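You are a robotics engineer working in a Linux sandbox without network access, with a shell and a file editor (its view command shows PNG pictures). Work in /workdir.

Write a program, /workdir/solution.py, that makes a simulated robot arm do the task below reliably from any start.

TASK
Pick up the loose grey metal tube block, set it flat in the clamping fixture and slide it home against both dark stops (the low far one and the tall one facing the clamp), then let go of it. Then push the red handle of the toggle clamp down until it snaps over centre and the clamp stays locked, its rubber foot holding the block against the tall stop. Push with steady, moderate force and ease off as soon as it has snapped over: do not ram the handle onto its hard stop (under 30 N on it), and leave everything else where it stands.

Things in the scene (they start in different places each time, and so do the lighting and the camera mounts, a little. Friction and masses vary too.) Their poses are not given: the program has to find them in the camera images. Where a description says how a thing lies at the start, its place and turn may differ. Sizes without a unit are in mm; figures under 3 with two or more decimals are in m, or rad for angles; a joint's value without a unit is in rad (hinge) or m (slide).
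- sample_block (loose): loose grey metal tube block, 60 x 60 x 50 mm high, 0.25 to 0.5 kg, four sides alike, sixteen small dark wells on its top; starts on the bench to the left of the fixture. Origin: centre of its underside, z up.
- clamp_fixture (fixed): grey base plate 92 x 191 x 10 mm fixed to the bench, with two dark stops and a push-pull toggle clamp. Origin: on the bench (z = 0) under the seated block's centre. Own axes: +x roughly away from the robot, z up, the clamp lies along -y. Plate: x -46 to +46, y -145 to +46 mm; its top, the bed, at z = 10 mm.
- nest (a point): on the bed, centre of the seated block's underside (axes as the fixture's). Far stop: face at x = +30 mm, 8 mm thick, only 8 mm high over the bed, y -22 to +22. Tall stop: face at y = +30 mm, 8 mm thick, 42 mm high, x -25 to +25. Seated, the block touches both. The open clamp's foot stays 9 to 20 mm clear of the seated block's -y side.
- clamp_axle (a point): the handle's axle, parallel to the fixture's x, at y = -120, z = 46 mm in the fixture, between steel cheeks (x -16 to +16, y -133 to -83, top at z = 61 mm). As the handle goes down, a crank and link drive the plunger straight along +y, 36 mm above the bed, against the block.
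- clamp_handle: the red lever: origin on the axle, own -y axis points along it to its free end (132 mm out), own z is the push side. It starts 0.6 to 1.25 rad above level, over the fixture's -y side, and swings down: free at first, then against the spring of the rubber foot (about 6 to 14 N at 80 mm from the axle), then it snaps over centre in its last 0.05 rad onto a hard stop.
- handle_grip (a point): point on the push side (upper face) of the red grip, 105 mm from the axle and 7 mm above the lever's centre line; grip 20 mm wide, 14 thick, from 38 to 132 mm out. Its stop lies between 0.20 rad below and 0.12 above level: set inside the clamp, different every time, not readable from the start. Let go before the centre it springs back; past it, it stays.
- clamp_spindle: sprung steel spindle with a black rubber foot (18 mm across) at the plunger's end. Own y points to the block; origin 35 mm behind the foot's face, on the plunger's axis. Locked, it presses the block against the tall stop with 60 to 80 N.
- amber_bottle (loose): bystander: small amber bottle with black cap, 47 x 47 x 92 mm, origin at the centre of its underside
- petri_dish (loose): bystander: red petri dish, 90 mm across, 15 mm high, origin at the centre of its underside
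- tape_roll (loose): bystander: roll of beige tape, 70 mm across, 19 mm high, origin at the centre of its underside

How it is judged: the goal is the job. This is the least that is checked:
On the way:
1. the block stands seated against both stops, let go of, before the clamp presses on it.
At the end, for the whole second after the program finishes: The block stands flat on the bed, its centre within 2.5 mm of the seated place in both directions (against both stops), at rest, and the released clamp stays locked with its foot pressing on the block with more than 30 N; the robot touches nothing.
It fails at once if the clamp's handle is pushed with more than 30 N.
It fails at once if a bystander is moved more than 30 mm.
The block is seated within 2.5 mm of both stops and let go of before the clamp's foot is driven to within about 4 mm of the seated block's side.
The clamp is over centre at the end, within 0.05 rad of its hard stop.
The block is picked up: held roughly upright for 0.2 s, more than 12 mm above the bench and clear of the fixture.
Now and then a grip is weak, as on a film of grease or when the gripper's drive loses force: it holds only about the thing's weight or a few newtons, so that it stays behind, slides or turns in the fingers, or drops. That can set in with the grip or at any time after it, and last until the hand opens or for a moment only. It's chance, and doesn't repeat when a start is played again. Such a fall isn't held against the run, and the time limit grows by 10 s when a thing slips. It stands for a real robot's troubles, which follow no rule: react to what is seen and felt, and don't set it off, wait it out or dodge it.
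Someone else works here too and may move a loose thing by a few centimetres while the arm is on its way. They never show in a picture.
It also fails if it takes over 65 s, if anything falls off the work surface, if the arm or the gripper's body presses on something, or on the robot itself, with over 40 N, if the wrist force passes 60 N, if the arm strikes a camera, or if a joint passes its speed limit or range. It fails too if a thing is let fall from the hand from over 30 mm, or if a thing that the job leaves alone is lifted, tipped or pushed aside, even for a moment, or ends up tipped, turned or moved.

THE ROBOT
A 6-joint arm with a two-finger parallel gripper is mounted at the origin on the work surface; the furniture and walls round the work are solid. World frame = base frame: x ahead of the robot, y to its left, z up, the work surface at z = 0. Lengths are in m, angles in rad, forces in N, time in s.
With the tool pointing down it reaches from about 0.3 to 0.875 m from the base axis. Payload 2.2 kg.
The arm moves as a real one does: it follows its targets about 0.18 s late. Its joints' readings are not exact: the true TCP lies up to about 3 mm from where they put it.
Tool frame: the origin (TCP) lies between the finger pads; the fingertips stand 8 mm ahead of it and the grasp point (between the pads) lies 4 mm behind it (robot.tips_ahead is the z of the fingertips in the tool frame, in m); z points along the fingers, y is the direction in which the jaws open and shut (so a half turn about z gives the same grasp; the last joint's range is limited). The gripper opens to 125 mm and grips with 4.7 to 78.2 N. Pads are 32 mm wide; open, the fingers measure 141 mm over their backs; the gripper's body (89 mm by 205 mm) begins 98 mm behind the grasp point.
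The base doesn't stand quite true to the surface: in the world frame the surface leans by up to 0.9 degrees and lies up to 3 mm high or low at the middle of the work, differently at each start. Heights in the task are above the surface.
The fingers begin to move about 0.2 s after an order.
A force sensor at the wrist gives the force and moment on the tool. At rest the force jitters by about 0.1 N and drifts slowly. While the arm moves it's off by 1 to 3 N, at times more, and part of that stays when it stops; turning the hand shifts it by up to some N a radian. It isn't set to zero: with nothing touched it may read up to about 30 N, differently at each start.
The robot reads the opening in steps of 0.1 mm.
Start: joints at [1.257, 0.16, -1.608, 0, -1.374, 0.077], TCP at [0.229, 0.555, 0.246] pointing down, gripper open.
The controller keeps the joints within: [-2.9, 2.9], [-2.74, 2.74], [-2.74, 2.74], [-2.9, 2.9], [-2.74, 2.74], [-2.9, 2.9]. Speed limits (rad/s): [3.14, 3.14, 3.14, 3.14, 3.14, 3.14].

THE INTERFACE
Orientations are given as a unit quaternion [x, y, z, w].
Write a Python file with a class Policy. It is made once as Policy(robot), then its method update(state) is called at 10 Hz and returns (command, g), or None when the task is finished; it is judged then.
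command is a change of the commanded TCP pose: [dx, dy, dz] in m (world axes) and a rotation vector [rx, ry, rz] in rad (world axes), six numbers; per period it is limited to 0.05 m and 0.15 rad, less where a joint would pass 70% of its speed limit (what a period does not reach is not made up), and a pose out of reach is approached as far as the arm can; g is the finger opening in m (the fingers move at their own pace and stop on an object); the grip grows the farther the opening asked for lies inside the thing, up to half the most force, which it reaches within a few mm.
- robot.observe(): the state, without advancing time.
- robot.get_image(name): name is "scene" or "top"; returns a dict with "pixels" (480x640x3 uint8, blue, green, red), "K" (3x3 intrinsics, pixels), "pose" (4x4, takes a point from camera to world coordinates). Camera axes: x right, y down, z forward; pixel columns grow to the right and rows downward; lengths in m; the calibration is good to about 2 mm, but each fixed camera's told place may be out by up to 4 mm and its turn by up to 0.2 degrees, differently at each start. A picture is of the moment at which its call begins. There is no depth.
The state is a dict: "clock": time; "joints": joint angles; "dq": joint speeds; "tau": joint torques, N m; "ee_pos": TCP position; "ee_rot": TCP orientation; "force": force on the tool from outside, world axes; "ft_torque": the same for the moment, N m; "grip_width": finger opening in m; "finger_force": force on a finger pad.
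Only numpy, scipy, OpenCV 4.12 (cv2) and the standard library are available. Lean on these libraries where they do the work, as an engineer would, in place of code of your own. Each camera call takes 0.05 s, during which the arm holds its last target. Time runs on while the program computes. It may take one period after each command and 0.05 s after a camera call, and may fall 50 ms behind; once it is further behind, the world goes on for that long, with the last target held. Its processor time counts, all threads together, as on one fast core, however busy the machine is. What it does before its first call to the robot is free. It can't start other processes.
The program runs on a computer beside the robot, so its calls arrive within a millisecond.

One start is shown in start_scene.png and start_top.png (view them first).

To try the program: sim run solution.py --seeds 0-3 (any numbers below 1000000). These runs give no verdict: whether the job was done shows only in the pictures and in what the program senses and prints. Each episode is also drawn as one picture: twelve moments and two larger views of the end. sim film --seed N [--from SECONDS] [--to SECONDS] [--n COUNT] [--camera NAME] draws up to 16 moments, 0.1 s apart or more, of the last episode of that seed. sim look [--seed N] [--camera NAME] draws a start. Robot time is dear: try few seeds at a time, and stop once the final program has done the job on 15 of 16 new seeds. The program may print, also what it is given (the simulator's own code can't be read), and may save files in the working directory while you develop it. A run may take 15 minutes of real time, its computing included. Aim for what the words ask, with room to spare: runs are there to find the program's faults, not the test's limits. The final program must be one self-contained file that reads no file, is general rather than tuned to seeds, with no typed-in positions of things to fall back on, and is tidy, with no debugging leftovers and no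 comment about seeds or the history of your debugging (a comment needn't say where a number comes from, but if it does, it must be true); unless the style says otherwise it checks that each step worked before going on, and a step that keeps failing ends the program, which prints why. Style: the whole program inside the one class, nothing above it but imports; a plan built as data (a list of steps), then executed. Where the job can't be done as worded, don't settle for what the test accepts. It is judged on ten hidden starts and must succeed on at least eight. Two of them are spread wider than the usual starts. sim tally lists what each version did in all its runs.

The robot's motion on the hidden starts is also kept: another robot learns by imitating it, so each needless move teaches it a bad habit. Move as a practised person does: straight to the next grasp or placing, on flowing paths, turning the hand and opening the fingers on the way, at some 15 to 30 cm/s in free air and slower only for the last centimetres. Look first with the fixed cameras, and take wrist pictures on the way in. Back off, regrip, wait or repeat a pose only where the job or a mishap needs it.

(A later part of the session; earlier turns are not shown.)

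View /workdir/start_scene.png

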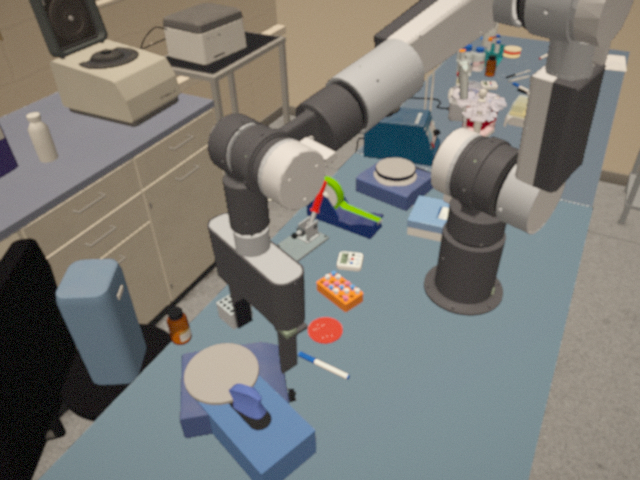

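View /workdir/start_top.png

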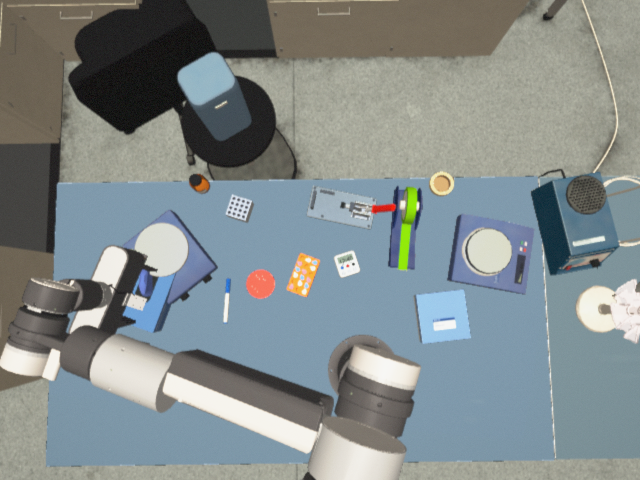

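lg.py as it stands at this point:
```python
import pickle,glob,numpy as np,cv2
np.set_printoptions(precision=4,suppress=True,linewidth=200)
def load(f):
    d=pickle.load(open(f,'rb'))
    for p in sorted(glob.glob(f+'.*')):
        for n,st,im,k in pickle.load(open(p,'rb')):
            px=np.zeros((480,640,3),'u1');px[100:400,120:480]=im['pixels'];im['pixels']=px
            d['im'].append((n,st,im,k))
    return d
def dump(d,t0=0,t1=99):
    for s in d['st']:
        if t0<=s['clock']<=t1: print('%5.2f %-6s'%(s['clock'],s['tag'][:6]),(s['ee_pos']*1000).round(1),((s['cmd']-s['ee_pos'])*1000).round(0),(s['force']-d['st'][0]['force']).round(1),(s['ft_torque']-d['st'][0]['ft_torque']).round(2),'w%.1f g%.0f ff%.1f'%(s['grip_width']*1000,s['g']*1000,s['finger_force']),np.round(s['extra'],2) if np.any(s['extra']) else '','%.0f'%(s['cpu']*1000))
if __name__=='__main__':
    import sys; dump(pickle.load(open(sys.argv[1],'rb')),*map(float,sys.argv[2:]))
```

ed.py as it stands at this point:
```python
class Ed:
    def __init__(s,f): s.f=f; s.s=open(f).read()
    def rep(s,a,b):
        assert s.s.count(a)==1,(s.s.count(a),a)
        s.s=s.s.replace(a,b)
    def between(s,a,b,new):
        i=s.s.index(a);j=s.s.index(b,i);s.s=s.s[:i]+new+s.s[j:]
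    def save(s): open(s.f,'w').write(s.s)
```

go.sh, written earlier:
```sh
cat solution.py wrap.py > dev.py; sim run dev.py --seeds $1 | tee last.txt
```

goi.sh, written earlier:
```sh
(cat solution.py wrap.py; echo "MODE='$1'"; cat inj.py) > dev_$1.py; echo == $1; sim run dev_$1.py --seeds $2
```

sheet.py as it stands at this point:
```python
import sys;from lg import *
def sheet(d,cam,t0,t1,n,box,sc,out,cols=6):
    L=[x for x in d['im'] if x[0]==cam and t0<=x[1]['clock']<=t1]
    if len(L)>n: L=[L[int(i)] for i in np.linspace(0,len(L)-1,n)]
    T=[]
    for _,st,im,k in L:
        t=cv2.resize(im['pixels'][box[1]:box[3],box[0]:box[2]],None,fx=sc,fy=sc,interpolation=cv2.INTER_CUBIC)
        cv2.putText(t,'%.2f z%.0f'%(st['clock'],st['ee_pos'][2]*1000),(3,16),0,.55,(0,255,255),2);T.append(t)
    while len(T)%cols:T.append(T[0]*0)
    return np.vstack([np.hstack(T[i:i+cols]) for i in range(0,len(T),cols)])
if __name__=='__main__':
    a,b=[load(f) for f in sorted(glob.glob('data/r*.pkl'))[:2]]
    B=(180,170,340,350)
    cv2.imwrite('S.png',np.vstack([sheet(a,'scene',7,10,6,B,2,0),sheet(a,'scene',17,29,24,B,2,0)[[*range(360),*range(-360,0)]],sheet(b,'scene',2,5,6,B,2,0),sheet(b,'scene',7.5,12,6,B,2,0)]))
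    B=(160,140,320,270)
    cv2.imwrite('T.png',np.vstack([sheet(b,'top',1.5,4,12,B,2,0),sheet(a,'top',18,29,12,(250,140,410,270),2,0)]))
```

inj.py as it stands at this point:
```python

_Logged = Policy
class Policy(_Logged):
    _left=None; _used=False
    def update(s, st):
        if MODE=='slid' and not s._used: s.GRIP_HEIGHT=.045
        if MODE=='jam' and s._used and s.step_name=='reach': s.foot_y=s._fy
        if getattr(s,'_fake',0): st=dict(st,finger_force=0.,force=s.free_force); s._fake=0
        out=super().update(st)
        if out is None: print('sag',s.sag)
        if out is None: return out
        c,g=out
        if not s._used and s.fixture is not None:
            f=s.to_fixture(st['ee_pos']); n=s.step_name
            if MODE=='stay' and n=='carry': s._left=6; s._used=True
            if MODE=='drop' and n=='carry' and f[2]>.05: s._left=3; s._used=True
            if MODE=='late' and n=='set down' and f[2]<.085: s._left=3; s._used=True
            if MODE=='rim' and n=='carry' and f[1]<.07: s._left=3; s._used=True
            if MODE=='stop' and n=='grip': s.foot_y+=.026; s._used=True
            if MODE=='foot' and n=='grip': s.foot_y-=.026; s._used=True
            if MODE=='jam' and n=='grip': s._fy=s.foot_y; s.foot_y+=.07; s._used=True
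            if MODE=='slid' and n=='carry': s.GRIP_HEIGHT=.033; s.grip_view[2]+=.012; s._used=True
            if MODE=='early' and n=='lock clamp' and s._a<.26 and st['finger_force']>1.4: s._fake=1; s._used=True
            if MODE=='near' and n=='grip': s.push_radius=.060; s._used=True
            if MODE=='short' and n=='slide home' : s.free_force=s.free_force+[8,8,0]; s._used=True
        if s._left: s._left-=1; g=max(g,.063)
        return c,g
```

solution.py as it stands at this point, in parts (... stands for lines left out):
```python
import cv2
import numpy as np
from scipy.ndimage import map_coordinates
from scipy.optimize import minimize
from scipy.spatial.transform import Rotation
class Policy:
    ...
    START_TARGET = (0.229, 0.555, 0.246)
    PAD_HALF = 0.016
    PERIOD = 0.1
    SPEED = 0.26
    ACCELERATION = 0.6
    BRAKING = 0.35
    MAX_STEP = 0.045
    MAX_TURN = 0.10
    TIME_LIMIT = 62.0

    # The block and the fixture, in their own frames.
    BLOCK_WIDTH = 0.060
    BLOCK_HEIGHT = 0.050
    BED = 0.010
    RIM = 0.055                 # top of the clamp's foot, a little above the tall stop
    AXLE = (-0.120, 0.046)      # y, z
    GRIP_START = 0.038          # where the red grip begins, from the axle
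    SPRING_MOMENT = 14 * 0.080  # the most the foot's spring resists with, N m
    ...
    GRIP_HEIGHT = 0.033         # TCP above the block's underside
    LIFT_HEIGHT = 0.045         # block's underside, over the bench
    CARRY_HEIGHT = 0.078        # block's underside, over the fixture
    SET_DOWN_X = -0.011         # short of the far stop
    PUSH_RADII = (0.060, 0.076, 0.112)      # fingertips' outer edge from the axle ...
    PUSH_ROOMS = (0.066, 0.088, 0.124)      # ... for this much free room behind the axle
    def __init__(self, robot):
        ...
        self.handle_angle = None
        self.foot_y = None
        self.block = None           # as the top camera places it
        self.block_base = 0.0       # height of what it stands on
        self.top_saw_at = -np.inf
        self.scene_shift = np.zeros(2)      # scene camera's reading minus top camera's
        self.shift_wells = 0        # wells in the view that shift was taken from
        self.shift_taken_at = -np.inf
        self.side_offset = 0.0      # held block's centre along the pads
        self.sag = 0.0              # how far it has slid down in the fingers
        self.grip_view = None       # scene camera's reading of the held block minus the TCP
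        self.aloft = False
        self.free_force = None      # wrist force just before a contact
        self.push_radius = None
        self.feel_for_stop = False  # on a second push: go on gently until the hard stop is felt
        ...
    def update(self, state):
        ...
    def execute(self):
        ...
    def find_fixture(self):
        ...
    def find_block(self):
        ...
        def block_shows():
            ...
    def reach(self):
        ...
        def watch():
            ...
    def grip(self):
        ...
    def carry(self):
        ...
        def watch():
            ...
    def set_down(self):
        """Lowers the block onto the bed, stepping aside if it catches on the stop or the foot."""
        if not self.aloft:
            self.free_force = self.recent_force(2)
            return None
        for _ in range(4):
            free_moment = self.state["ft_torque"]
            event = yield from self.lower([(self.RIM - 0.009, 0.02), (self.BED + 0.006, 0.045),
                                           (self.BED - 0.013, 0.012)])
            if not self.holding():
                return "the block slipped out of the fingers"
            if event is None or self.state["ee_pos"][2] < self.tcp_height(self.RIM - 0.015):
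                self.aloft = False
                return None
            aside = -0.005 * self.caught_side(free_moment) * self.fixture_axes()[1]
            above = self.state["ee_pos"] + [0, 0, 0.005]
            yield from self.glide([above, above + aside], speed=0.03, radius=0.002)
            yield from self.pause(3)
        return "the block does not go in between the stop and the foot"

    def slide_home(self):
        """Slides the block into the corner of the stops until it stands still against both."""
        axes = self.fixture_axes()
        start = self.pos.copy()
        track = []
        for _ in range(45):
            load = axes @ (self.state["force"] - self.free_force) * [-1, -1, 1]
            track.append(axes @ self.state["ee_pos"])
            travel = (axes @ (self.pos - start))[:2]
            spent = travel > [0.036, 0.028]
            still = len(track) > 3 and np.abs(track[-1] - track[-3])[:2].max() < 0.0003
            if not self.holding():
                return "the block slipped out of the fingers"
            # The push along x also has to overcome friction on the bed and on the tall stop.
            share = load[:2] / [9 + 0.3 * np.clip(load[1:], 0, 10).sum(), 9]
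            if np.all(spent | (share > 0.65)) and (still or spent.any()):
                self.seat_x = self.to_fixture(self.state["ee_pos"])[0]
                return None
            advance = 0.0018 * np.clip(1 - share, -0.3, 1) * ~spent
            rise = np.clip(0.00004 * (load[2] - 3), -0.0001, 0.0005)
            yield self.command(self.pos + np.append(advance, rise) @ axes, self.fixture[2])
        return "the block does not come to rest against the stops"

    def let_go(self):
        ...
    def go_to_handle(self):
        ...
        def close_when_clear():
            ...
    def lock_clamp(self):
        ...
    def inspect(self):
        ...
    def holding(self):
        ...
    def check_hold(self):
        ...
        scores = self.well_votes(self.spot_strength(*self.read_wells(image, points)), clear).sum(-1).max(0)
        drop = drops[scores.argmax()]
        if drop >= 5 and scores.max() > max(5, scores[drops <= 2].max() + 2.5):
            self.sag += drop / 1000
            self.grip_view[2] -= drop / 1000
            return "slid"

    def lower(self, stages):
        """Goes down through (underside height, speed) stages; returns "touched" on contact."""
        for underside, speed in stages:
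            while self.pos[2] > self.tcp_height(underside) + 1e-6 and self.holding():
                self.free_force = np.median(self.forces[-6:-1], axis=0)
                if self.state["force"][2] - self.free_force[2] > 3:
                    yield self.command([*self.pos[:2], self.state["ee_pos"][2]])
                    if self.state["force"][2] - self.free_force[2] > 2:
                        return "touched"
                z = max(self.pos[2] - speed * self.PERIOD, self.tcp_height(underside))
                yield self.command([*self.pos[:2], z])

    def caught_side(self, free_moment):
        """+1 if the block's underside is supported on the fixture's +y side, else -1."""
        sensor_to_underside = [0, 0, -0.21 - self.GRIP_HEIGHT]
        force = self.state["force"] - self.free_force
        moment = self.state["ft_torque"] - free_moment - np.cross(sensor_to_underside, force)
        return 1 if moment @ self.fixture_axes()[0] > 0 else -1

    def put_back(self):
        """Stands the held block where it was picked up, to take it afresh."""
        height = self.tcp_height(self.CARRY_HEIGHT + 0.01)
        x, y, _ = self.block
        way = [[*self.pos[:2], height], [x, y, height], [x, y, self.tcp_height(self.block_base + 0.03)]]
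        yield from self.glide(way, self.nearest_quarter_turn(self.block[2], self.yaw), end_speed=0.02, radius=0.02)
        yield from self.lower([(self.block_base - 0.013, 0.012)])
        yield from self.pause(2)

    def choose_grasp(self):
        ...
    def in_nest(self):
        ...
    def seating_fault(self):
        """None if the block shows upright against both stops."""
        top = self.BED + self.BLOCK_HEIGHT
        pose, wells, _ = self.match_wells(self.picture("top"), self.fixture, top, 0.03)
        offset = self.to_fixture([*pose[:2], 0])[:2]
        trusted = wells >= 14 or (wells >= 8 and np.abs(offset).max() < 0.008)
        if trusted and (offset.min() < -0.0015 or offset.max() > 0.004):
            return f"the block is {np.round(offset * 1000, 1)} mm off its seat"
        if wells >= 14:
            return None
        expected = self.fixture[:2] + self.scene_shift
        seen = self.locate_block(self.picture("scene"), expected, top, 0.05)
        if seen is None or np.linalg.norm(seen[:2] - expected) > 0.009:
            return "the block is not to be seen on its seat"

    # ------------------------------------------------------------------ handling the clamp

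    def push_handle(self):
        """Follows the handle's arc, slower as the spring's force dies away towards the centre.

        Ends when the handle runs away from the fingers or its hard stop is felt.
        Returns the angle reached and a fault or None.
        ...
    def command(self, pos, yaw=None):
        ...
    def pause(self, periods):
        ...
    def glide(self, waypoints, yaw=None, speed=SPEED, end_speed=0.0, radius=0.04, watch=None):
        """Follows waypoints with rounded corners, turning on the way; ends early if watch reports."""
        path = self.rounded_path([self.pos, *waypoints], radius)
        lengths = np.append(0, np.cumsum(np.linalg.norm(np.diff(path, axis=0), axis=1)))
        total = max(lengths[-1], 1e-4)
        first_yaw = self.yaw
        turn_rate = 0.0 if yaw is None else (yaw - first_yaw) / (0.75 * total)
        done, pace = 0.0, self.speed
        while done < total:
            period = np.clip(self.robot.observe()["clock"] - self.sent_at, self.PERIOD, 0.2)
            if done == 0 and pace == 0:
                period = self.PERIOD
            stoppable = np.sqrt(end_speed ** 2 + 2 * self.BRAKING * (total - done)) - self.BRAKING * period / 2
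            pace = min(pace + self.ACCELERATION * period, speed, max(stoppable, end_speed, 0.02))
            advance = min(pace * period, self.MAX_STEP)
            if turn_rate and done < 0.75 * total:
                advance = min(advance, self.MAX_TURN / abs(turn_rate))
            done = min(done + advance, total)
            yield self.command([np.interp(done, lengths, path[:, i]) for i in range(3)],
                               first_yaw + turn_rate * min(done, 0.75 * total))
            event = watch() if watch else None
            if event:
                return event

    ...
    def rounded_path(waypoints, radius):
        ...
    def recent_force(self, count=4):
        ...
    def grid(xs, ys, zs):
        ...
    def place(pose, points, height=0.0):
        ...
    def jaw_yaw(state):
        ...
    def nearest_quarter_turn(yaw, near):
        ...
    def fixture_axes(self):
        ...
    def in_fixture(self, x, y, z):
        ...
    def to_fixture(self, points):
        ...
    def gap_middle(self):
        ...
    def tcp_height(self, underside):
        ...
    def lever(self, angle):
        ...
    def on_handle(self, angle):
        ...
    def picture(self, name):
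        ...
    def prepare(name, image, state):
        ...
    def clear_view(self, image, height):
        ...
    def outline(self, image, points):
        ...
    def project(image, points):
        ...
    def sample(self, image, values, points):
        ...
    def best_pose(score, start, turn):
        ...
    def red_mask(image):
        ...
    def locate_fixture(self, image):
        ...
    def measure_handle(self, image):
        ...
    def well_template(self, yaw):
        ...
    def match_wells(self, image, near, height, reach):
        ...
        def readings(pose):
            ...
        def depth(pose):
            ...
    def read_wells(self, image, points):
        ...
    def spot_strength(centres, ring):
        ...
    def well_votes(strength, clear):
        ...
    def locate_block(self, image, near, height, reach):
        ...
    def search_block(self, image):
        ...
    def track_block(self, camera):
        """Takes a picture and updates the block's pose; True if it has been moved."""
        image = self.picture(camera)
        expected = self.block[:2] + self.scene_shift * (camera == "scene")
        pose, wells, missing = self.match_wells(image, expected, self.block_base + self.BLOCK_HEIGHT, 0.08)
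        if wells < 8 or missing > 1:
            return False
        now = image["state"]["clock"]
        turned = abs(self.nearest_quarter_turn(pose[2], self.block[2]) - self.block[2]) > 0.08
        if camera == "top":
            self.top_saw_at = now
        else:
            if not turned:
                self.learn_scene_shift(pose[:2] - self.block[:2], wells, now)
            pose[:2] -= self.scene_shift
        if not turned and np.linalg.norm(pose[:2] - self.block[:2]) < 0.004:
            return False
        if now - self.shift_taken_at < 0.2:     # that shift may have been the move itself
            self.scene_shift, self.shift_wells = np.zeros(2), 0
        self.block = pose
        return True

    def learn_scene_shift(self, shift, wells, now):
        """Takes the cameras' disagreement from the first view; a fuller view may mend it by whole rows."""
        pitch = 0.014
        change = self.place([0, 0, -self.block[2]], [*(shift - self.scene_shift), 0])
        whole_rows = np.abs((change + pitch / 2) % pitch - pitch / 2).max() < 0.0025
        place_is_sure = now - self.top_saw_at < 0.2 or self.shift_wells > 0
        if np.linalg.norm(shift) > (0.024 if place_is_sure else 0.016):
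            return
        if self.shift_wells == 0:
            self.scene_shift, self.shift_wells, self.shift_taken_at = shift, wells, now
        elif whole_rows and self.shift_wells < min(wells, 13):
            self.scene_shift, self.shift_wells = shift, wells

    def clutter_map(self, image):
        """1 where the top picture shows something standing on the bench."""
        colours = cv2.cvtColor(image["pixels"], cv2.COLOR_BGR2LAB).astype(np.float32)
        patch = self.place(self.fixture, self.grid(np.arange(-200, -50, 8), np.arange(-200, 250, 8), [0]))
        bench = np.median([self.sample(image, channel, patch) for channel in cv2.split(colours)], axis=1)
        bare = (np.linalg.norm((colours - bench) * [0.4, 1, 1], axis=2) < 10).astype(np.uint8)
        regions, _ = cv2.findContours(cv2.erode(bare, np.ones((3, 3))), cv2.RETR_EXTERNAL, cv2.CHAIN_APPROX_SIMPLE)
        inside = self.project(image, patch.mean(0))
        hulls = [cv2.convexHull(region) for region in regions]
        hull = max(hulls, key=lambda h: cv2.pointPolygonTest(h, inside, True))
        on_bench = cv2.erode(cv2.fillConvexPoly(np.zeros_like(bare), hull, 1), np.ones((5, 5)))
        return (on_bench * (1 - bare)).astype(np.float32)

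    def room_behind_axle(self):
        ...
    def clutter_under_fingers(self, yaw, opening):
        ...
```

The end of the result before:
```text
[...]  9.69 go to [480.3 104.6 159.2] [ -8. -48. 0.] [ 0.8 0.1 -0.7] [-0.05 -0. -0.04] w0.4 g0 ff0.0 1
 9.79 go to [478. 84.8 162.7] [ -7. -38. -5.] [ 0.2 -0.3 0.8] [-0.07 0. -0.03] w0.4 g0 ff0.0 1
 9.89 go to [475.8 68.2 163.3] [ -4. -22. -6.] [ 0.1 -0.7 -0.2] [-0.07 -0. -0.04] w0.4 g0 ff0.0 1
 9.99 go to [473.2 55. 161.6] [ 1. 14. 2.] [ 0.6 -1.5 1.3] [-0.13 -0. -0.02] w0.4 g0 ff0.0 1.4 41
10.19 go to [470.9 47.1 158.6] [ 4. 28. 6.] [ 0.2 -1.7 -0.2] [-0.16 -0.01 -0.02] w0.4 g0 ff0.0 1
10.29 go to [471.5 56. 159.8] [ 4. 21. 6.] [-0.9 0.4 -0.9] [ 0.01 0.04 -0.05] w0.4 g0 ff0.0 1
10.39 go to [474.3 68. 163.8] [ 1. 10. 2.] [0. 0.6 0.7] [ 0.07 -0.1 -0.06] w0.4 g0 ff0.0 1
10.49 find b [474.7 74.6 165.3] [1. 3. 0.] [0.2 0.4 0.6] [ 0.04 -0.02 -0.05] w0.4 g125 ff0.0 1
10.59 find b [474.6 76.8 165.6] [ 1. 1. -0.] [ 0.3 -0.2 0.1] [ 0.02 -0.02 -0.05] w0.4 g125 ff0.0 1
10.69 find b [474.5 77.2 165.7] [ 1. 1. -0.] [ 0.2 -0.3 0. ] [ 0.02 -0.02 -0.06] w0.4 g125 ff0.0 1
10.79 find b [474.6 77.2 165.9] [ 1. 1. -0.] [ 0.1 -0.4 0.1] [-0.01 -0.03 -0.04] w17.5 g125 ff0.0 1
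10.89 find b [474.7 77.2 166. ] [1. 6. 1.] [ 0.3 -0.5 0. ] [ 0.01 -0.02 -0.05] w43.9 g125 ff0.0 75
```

```bash
cd /workdir; python3 - <<'E'
from lg import *
from solution import Policy
class R: tips_ahead=.008
d=load('data/r222629922368.pkl');p=Policy(R());p.picture=lambda n:p.prepare(n,d['im'][0][2],d['im'][0][1]);list(p.find_fixture());list(p.find_block());p.block=np.array([.3503,.248,1.066])
for y in(1.066,1.066-np.pi/2): print([round(p.clutter_under_fingers(y,o),2) for o in(.125,.105,.088)])
im=[x for x in d['im'] if x[0]=='top' and x[1]['clock']>1.7][0][2]['pixels']
cv2.imwrite('T.png',cv2.resize(np.hstack([d['im'][0][2]['pixels'][170:320,200:380],np.dstack([p.clutter*255]*3).astype('u1')[170:320,200:380]]),None,fx=4,fy=4))
E
```

View /workdir/T.png

```text
[np.float32(0.14), np.float32(0.02), np.float32(0.0)]
[np.float32(0.48), np.float32(0.35), np.float32(0.21)]
```

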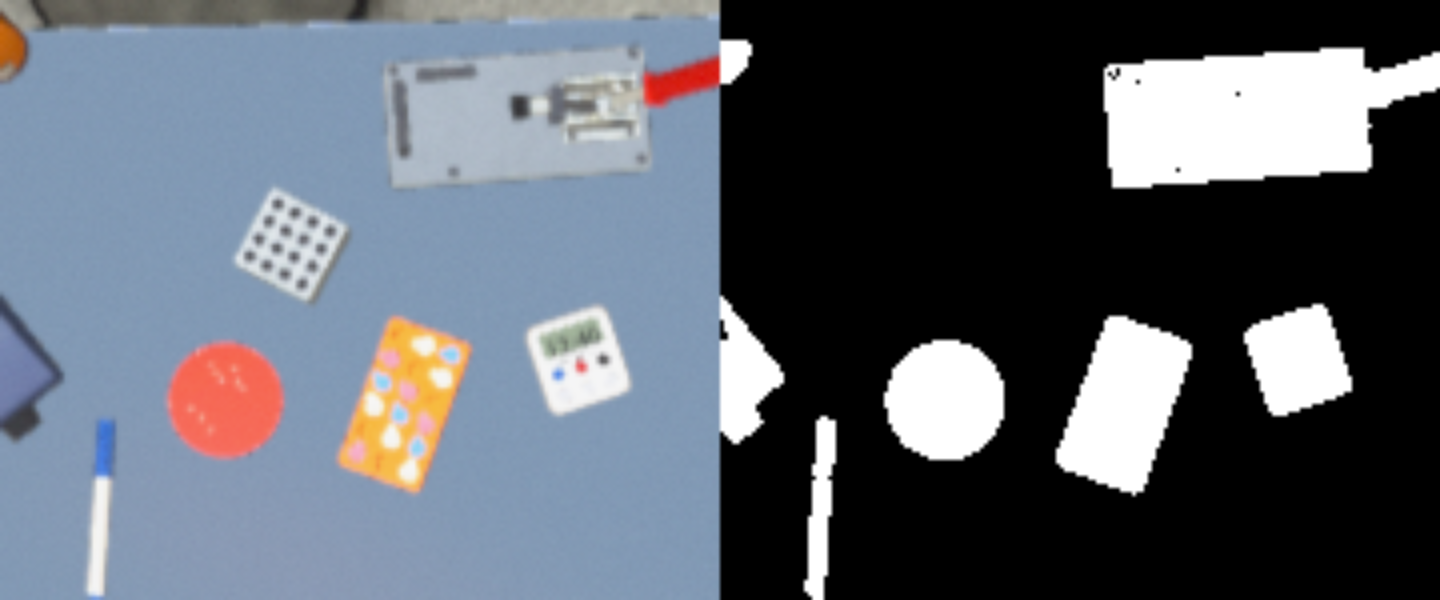

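```bash
cd /workdir; python3 - <<'E'
from ed import Ed
e=Ed('solution.py')
e.rep("        self.shift_taken_at = -np.inf\n","        self.pending_shift = None   # (shift, wells) that the next top picture has to confirm\n")
e.between("        if wells < 8 or missing > 1:\n            return False\n        now","    def clutter_map",'''        now = image["state"]["clock"]
        sure = wells >= 8 and missing <= 1
        turned = abs(self.nearest_quarter_turn(pose[2], self.block[2]) - self.block[2]) > 0.08
        shift = pose[:2] - self.block[:2]
        if camera == "top":
            if self.pending_shift and wells >= 6 and np.linalg.norm(shift) < 0.002:
                self.scene_shift, self.shift_wells = self.pending_shift
            self.pending_shift = None
            if sure:
                self.top_saw_at = now
        else:
            if sure and not turned and self.learn_scene_shift(shift, wells, now):
                return False
            pose[:2] -= self.scene_shift
        moved = sure and (turned or np.linalg.norm(pose[:2] - self.block[:2]) > 0.004)
        if moved:
            self.block = pose
        return moved

    def learn_scene_shift(self, shift, wells, now):
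        """Learns how far the cameras disagree, without mistaking a move of the block for that.

        The top camera has to see the block unmoved just before and just after. Once the arm hides it
        from above, only a small first shift is believed, or a fuller view that mends it by one row.
        """
        if self.shift_wells >= min(wells, 13):
            return False
        if now - self.top_saw_at < 0.2 and np.linalg.norm(shift) < 0.024:
            self.pending_shift = shift, wells
            return True
        change = np.sort(np.abs(self.place([0, 0, -self.block[2]], [*(shift - self.scene_shift), 0])))
        one_row = np.allclose(change, [0, 0, 0.014], atol=0.002)
        believed = one_row if self.shift_wells else np.linalg.norm(shift) < 0.015
        if believed:
            self.scene_shift, self.shift_wells = shift, wells
        return believed

''')
# seat check
e.between('''        seen = self.locate_block(self.picture("scene"), expected, top, 0.05)''',"    # ------------------------------------------------------------------ handling the clamp",'''        pose, wells, _ = self.match_wells(self.picture("scene"), expected, top, 0.05)
        seated = np.linalg.norm(pose[:2] - expected) < 0.009 if wells >= 8 else trusted
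        return None if seated else "the block is not to be seen on its seat"

''')
# set-down: heights that hold whether or not the block has slid in the fingers
e.between("        for _ in range(4):\n            free_moment","            aside =",'''        # These TCP heights hold whether or not the block has really slid down in the fingers.
        past_rim = self.RIM - 0.009 + self.GRIP_HEIGHT
        stages = [(past_rim, 0.02), (self.tcp_height(self.BED + 0.006), 0.045),
                  (self.BED - 0.013 + self.GRIP_HEIGHT, 0.012)]
        for _ in range(4):
            free_moment = self.state["ft_torque"]
            yield from self.lower(stages)
            if not self.holding():
                return "the block slipped out of the fingers"
            if self.state["ee_pos"][2] < past_rim - 0.003:
                self.aloft = False
                return None
''')
e.between("    def lower(","    def caught_side",'''    def lower(self, stages):
        """Goes down through (TCP height, speed) stages until the block touches something."""
        for height, speed in stages:
            while self.pos[2] > height + 1e-6 and self.holding():
                self.free_force = np.median(self.forces[-6:-1], axis=0)
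                if self.state["force"][2] - self.free_force[2] > 3:
                    yield self.command([*self.pos[:2], self.state["ee_pos"][2]])
                    if self.state["force"][2] - self.free_force[2] > 2:
                        return
                yield self.command([*self.pos[:2], max(self.pos[2] - speed * self.PERIOD, height)])

''')
e.rep("self.lower([(self.block_base - 0.013, 0.012)])","self.lower([(self.block_base - 0.013 + self.GRIP_HEIGHT, 0.012)])")
e.rep('''            # The push along x also''','''            if spent[0]:
                self.aloft = True
                return "the far stop was not met"
            # The push along x also''')
e.rep("            if np.all(spent | (share > 0.65)) and (still or spent.any()):","""            # Along y a weak grip slides on the block instead; the cameras check the seat afterwards.
            if np.all(spent | (share > 0.65)) and still:""")
# faster turning when the arm itself is slow
e.rep("    MAX_TURN = 0.10\n","    MAX_TURN = 0.145\n    MAX_JOINT_STEP = 0.2\n")
e.rep('''                advance = min(advance, self.MAX_TURN / abs(turn_rate))''','''                # The last joint makes the turn and also undoes the swing of the base.
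                swing_rate = 1 / np.linalg.norm(self.pos[:2])
                advance = min(advance, self.MAX_TURN / abs(turn_rate),
                              self.MAX_JOINT_STEP / (abs(turn_rate) + swing_rate))''')
e.save()
E
python3 -m pyflakes solution.py; python3 - <<'E'
# replay every logged approach through the new tracker
from lg import *
from solution import Policy
class R: tips_ahead=.008
seen=set()
for f in sorted(glob.glob('data/r*.pkl'))[2:][::-1]:
    v=pickle.load(open(f,'rb'))['vars'];key=tuple(v['fixture'].round(3)[:2])
    if key in seen: continue
    seen.add(key)
    d=load(f);p=Policy(R());p.picture=lambda n:p.prepare(n,d['im'][0][2],d['im'][0][1]);list(p.find_fixture());list(p.find_block());mv=[]
    for n,st,im,k in d['im'][1:]:
        if d['st'][k]['tag'] not in('reach','grip') : break
        p.picture=lambda n:p.prepare(n,im,st);b=p.block.copy()
        if p.track_block(n): mv.append('%s@%.2f z%.0f by %.0f'%(n,st['clock'],st['ee_pos'][2]*1000,np.linalg.norm((b-p.block)[:2])*1000))
    print(f[-10:],(p.scene_shift*1000).round(1),p.shift_wells,((p.block-v['block'])[:2]*1000).round(1),mv)
E
```

```text
922368.pkl [-2.2 -2.3] 8 [0.1 0.1] ['scene@1.94 z172 by 29']
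272993.pkl [ 3.1 -8.3] 16 [ 4.5 20.1] ['top@1.19 z225 by 21']
216409.pkl [-1.7  2.5] 16 [ -4. 259.] ['top@1.13 z212 by 28']
130129.pkl [ 1.7 -7.9] 16 [0. 0.] ['top@0.83 z228 by 31']
140179.pkl [8.6 0.5] 15 [0. 0.] []
796037.pkl [ 3.3 -3.6] 10 [0. 0.] []
321214.pkl [ 1.9 -3.6] 11 [0. 0.] []
586835.pkl [-5.3 -0.6] 15 [0. 0.] []
523374.pkl [  6.3 -11.2] 12 [ 2.1 -3.4] []
885455.pkl [0. 0.] 0 [0. 0.] ['scene@1.12 z231 by 30']
580956.pkl [-4.3 -3.8] 15 [0. 0.] []
996816.pkl [0.8 6. ] 14 [0. 0.] ['top@1.22 z211 by 23']
849664.pkl [-4.4  4.2] 16 [0. 0.] ['top@1.88 z227 by 15']
022363.pkl [-5.8  1.3] 16 [0. 0.] ['top@1.25 z227 by 35']
555448.pkl [-2.3 -0.7] 16 [0. 0.] ['scene@1.68 z146 by 22']
311863.pkl [ 4.7 -7.5] 13 [0. 0.] ['top@1.54 z241 by 17']
735242.pkl [ 4.2 -2.7] 16 [0. 0.] ['top@1.52 z212 by 21']
555030.pkl [-6.6 -0. ] 14 [0. 0.] []
667020.pkl [  8.1 -11.5] 14 [0. 0.] ['scene@1.78 z182 by 23']
368626.pkl [ 5.1 -5.8] 13 [0. 0.] []
164026.pkl [-2.9  3.6] 16 [0. 0.] []
685305.pkl [ 1.1 -3.7] 15 [0. 0.] []
746270.pkl [-8.3  0.4] 15 [0. 0.] ['top@1.92 z242 by 26']
907247.pkl [ 0.5 -2.2] 16 [-15.6  30. ] []
035781.pkl [3.1 5. ] 13 [0. 0.] []
458349.pkl [-1.  -6.8] 14 [-0.  0.] ['scene@1.68 z178 by 29']
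709406.pkl [ 4.1 -1.6] 15 [0. 0.] []
526646.pkl [ 4.5 -0.2] 16 [0. 0.] []
521447.pkl [2.6 4.3] 15 [0. 0.] []
358010.pkl [-2.1 -8.7] 16 [0. 0.] ['top@1.50 z221 by 18']
847014.pkl [1.3 7. ] 14 [0. 0.] []
994152.pkl [-8.2  5.5] 15 [-0. -0.] ['scene@1.58 z189 by 22']
045435.pkl [ 2.6 -2.8] 16 [ 0. -0.] ['scene@1.72 z181 by 16']
683852.pkl [0.6 3.9] 16 [0. 0.] []
210864.pkl [-6.5  4.5] 14 [0. 0.] ['top@1.79 z200 by 19']
275844.pkl [4.2 1.6] 16 [0. 0.] ['scene@0.77 z231 by 25']
718789.pkl [ 3.2 -0.5] 16 [0. 0.] []
444000.pkl [ 1.8 -5.5] 16 [0. 0.] []
```

```bash
cd /workdir; python3 - <<'E'
from ed import Ed
e=Ed('solution.py')
e.between("        if self.shift_wells >= min(wells, 13):","        if believed:",'''        rows = np.abs(self.place([0, 0, -self.block[2]], [*(shift - self.scene_shift), 0])) / 0.014
        whole_rows = np.abs(rows - rows.round()).max() < 0.15
        if self.shift_wells >= min(wells, 13) or (self.shift_wells and not whole_rows):
            return False
        if now - self.top_saw_at < 0.2 and np.linalg.norm(shift) < 0.024:
            self.pending_shift = shift, wells
            return True
        believed = rows.round().sum() <= 1 if self.shift_wells else np.linalg.norm(shift) < 0.015
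''')
e.save()
e=Ed('inj.py')
e.rep("            if MODE=='short'","            if MODE=='off' and n=='grip': s.block=s.block+[0,-.016,0]; s.scene_shift=s.scene_shift+[0,.016]; s._used=True\n            if MODE=='short'");e.save()
E
sh go.sh 402,403,411 | grep -v 'drawn\|printed'; for m in "slid 8" "foot 10" "late 5"; do sh goi.sh $m | grep -v 'drawn\|printed'; done
```

```text
seed 402: ran (15.89 s, 0.09 s of it while the program computed)
  peaks (forces smoothed over 0.04 s; joint_speed as a share of its limit): {'wrist_N': 15.85, 'joint_speed': 0.44}; upsets: ['sample_block was moved 20 mm at 0.9 s']
    done: block seated and clamp locked
    log data/r222757461922.pkl t=14.5 r 0.112 shift [ 3.2 -8.3] 16 pushpeak 5.71152756659103 ['t(-0.2,1.5)10', 's(1.6,-0.4)16', 'handle -0.01 pushed 0.02', 't(-0.2,1.7)16']
seed 403: ran (15.9 s, 0.1 s of it while the program computed)
  peaks (forces smoothed over 0.04 s; joint_speed as a share of its limit): {'wrist_N': 16.69, 'joint_speed': 0.34}; upsets: ['sample_block was moved 28 mm at 1.1 s']
    done: block seated and clamp locked
    log data/r222759248070.pkl t=14.5 r 0.10500000000000001 shift [-1.7  2.5] 16 pushpeak 5.959398029517615 ['t(1.1,-0.1)12', 's(2.0,-1.7)13', 'handle 0.05 pushed 0.05', 't(1.0,0.2)16']
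seed 411: ran (18.57 s, 0.17 s of it while the program computed)
  peaks (forces smoothed over 0.04 s; joint_speed as a share of its limit): {'wrist_N': 14.73, 'joint_speed': 0.35}; upsets: ['sample_block was moved 29 mm at 1.8 s']
    done: block seated and clamp locked
    log data/r222767871980.pkl t=17.2 r 0.097 shift [-2.2 -2.3] 15 pushpeak 6.881447743723879 ['t(-0.7,-0.1)16', 'handle -0.02 pushed 0.06', 't(-0.7,0.3)16']
3 run
== slid
seed 8: ran (16.18 s, 0.08 s of it while the program computed)
  peaks (forces smoothed over 0.04 s; joint_speed as a share of its limit): {'wrist_N': 16.31, 'joint_speed': 0.47}; upsets: ['sample_block was moved 16 mm at 1.4 s']
    done: block seated and clamp locked
    log data/r222805846618.pkl t=14.8 r 0.112 shift [ 2.5 -2.8] 16 pushpeak 5.566517771354711 ['t(0.6,0.2)16', 'handle -0.02 pushed -0.00', 't(0.7,0.7)16']
    sag 0.010813955850088165
1 run
== foot
seed 10: ran (17.38 s, 0.08 s of it while the program computed)
  peaks (forces smoothed over 0.04 s; joint_speed as a share of its limit): {'wrist_N': 17.92, 'joint_speed': 0.35}
    done: block seated and clamp locked
    log data/r222833323554.pkl t=16.0 r 0.112 shift [ 0.5 -2.2] 16 pushpeak 5.808220589369171 ['t(0.7,0.9)12', 's(0.2,2.0)15', 'handle -0.22 pushed -0.15', 't(0.9,1.2)16']
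    sag 0.0006168798723695315
1 run
== late
seed 5: ran (20.26 s, 0.21 s of it while the program computed)
  peaks (forces smoothed over 0.04 s; joint_speed as a share of its limit): {'wrist_N': 19.05, 'joint_speed': 0.5}
    'slide home': the block slipped out of the fingers; going back to 'find block'
    done: block seated and clamp locked
    log data/r222867740343.pkl t=18.9 r 0.112 shift [ 3.1 -3.7] 14 pushpeak 6.222537984133396 ['t(0.9,0.6)11', 's(1.1,2.6)16', 'handle -0.22 pushed -0.19', 't(0.9,0.9)16']
    sag 0.0006301194926172995
1 run
```

```bash
cd /workdir; python3 -m pyflakes solution.py; awk 'length>120' solution.py; sim run solution.py --seeds 500-507 | tee f1.txt | grep -v 'drawn\|printed'; sim run solution.py --seeds 508-515 | tee f2.txt | grep -v 'drawn\|printed'; python3 - <<'E'
import re,cv2,numpy as np
fs=re.findall(r'seed (\d+) drawn, picture: (\S+)',open('f1.txt').read()+open('f2.txt').read())
T=[]
for s,f in fs:
    im=cv2.imread(f);t=np.hstack([im[800:940,220:400],im[825:965,790:970]]);t=cv2.resize(t,None,fx=1.4,fy=1.4,interpolation=cv2.INTER_CUBIC)
    t=cv2.convertScaleAbs(t,alpha=1.4);cv2.putText(t,s,(3,16),0,.6,(0,255,255),2);T.append(t)
cv2.imwrite('T.png',np.vstack([np.hstack(T[i:i+4]) for i in range(0,16,4)]))
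E
sim tally | tail -4
```

View /workdir/T.png

```text
seed 500: ran (15.17 s, 0.22 s of it while the program computed)
  peaks (forces smoothed over 0.04 s; joint_speed as a share of its limit): {'wrist_N': 16.99, 'joint_speed': 0.41}; upsets: ['sample_block was moved 22 mm at 1.8 s']
    done: block seated and clamp locked
seed 501: ran (16.42 s, 0.12 s of it while the program computed)
  peaks (forces smoothed over 0.04 s; joint_speed as a share of its limit): {'wrist_N': 15.2, 'joint_speed': 0.46}
    done: block seated and clamp locked
seed 502: ran (16.61 s, 0.21 s of it while the program computed)
  peaks (forces smoothed over 0.04 s; joint_speed as a share of its limit): {'wrist_N': 17.71, 'joint_speed': 0.5}; upsets: ['sample_block was moved 20 mm at 1.4 s']
    done: block seated and clamp locked
seed 503: ran (15.77 s, 0.12 s of it while the program computed)
  peaks (forces smoothed over 0.04 s; joint_speed as a share of its limit): {'wrist_N': 16.84, 'joint_speed': 0.45}
    done: block seated and clamp locked
seed 504: ran (16.01 s, 0.11 s of it while the program computed)
  peaks (forces smoothed over 0.04 s; joint_speed as a share of its limit): {'wrist_N': 16.35, 'joint_speed': 0.27}
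    done: block seated and clamp locked
seed 505: ran (15.55 s, 0.1 s of it while the program computed)
  peaks (forces smoothed over 0.04 s; joint_speed as a share of its limit): {'wrist_N': 15.35, 'joint_speed': 0.4}
    done: block seated and clamp locked
seed 506: ran (15.59 s, 0.14 s of it while the program computed)
  peaks (forces smoothed over 0.04 s; joint_speed as a share of its limit): {'wrist_N': 15.86, 'joint_speed': 0.32}; upsets: ['sample_block was moved 34 mm at 1.1 s']
    done: block seated and clamp locked
seed 507: ran (15.69 s, 0.14 s of it while the program computed)
  peaks (forces smoothed over 0.04 s; joint_speed as a share of its limit): {'wrist_N': 14.99, 'joint_speed': 0.26}
    done: block seated and clamp locked
8 run
seed 508: ran (16.1 s, 0.2 s of it while the program computed)
  peaks (forces smoothed over 0.04 s; joint_speed as a share of its limit): {'wrist_N': 16.21, 'joint_speed': 0.2}; upsets: ['sample_block was moved 34 mm at 1.7 s']
    done: block seated and clamp locked
seed 509: ran (22.26 s, 0.21 s of it while the program computed)
  peaks (forces smoothed over 0.04 s; joint_speed as a share of its limit): {'wrist_N': 14.98, 'joint_speed': 0.33}
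    'carry': the block slipped out of the fingers; going back to 'find block'
    'carry': the block slipped out of the fingers; going back to 'find block'
    done: block seated and clamp locked
seed 510: ran (23.69 s, 0.19 s of it while the program computed)
  peaks (forces smoothed over 0.04 s; joint_speed as a share of its limit): {'wrist_N': 22.08, 'joint_speed': 0.36}
    'go to handle': the block is [-0.6 -1.7] mm off its seat; going back to 'find block'
    done: block seated and clamp locked
seed 511: ran (16.51 s, 0.26 s of it while the program computed)
  peaks (forces smoothed over 0.04 s; joint_speed as a share of its limit): {'wrist_N': 15.48, 'joint_speed': 0.47}
    done: block seated and clamp locked
seed 512: ran (15.8 s, 0.1 s of it while the program computed)
  peaks (forces smoothed over 0.04 s; joint_speed as a share of its limit): {'wrist_N': 19.09, 'joint_speed': 0.45}
    done: block seated and clamp locked
seed 513: ran (15.12 s, 0.17 s of it while the program computed)
  peaks (forces smoothed over 0.04 s; joint_speed as a share of its limit): {'wrist_N': 18.32, 'joint_speed': 0.27}; upsets: ['sample_block was moved 31 mm at 1.1 s']
    done: block seated and clamp locked
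seed 514: ran (15.48 s, 0.13 s of it while the program computed)
  peaks (forces smoothed over 0.04 s; joint_speed as a share of its limit): {'wrist_N': 16.36, 'joint_speed': 0.31}
    done: block seated and clamp locked
seed 515: ran (16.28 s, 0.08 s of it while the program computed)
  peaks (forces smoothed over 0.04 s; joint_speed as a share of its limit): {'wrist_N': 17.29, 'joint_speed': 0.41}
    done: block seated and clamp locked
8 run
version 25, dev_slid.py: 1 runs, on seeds 8; peak wrist force 16 N, highest fall 0 mm, largest shift of a thing to be left alone 0 mm
version 26, dev_foot.py: 1 runs, on seeds 10; peak wrist force 18 N, highest fall 0 mm, largest shift of a thing to be left alone 0 mm
version 27, dev_late.py: 1 runs, on seeds 5; peak wrist force 19 N, highest fall 27 mm, largest shift of a thing to be left alone 0 mm
version 28, solution.py as it stands: 16 runs, on seeds 500-515; peak wrist force 22 N, highest fall 0 mm, largest shift of a thing to be left alone 0 mm
```

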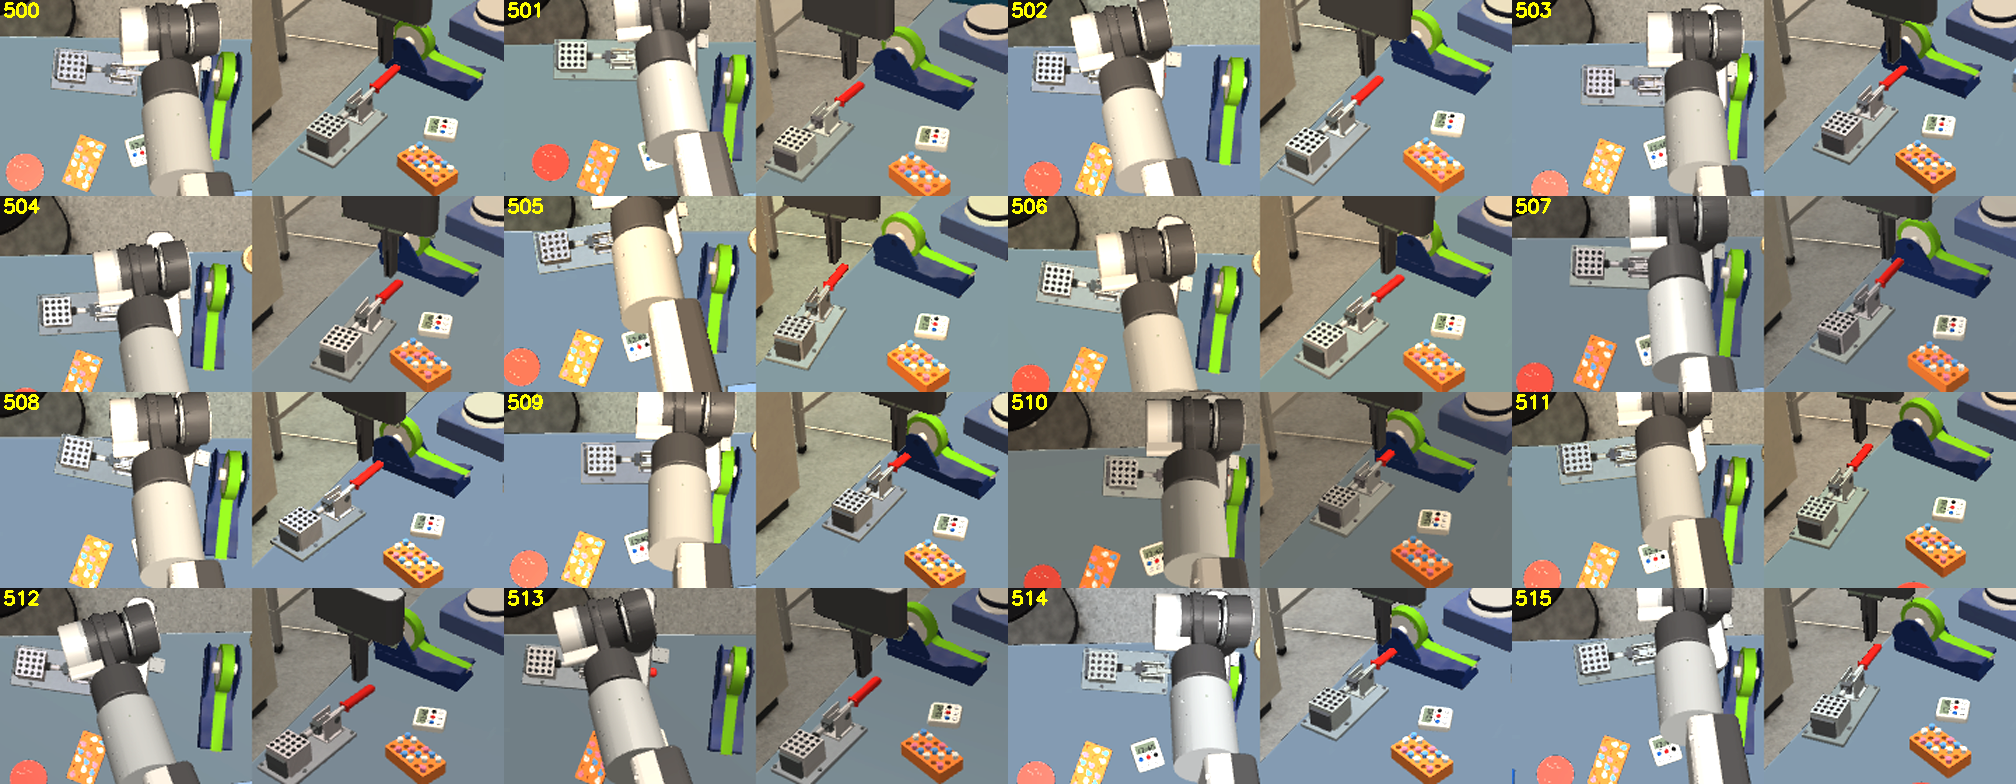

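```bash
cd /workdir; sh go.sh 509-510 | grep -v 'drawn\|printed'; sim tally | grep -v "largest shift of a thing to be left alone 0 mm"; sim tally | grep -v "highest fall 0 mm"
```

```text
seed 509: ran (16.7 s, 0.25 s of it while the program computed)
  peaks (forces smoothed over 0.04 s; joint_speed as a share of its limit): {'wrist_N': 15.16, 'joint_speed': 0.33}
    done: block seated and clamp locked
    log data/r223109512929.pkl t=15.3 r 0.091 shift [3.7 2.4] 16 pushpeak 7.366091843950926 ['t(0.9,-0.7)16', 'handle -0.18 pushed -0.10', 't(0.9,-0.5)16']
seed 510: ran (23.66 s, 0.16 s of it while the program computed)
  peaks (forces smoothed over 0.04 s; joint_speed as a share of its limit): {'wrist_N': 22.07, 'joint_speed': 0.36}
    'go to handle': the block is [-0.6 -1.7] mm off its seat; going back to 'find block'
    done: block seated and clamp locked
    log data/r223139800092.pkl t=22.3 r 0.07236363636363637 shift [ 1.2 -4.1] 15 pushpeak 9.891542662562642 ['t(-0.6,-1.7)12', 't(-0.3,-1.2)12', 's(-0.4,-1.3)14', 'handle -0.08 pushed 0.00', 't(-0.3,-0.7)16']
2 run
versions 1-16: 48 runs
versions 1-16: 48 runs
version 17, dev_drop.py: 1 runs, on seeds 10; peak wrist force 16 N, highest fall 33 mm, largest shift of a thing to be left alone 0 mm
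version 22, dev.py: 4 runs, on seeds 306,402-403,411; peak wrist force 22 N, highest fall 8 mm, largest shift of a thing to be left alone 0 mm
version 23, solution.py: 16 runs, on seeds 400-415; peak wrist force 23 N, highest fall 2 mm, largest shift of a thing to be left alone 0 mm
version 27, dev_late.py: 1 runs, on seeds 5; peak wrist force 19 N, highest fall 27 mm, largest shift of a thing to be left alone 0 mm
```

```bash
cd /workdir; sed -i 's/offset.min() < -0.0015/offset.min() < -0.002/' solution.py; sim run solution.py --seeds 510; mkdir -p dev_files; mv dev*.py grab.py show*.py per.py proto.py wrap.py inj.py off*.py lg.py ed.py sheet.py go*.sh *.txt S.png T.png data dev_files/; rm -rf __pycache__; ls; head -8 solution.py; grep -n "open(\|print(" solution.py
```

```text
seed 510: ran (16.16 s, 0.16 s of it while the program computed)
  peaks (forces smoothed over 0.04 s; joint_speed as a share of its limit): {'wrist_N': 15.08, 'joint_speed': 0.36}
  printed:
    done: block seated and clamp locked
seed 510 drawn, picture: /workdir/pics/film_114_510.png
1 run
dev_files
pics
solution.py
start_scene.png
start_top.png
import cv2
import numpy as np
from scipy.ndimage import map_coordinates
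from scipy.optimize import minimize
from scipy.spatial.transform import Rotation


class Policy:
117:            print(f"stopped: out of time in '{self.step_name}'")
133:                print(f"stopped: '{self.step_name}' failed: {fault}")
135:            print(f"'{self.step_name}': {fault}; going back to '{go_back_to}'")
137:        print("done: block seated and clamp locked")
```

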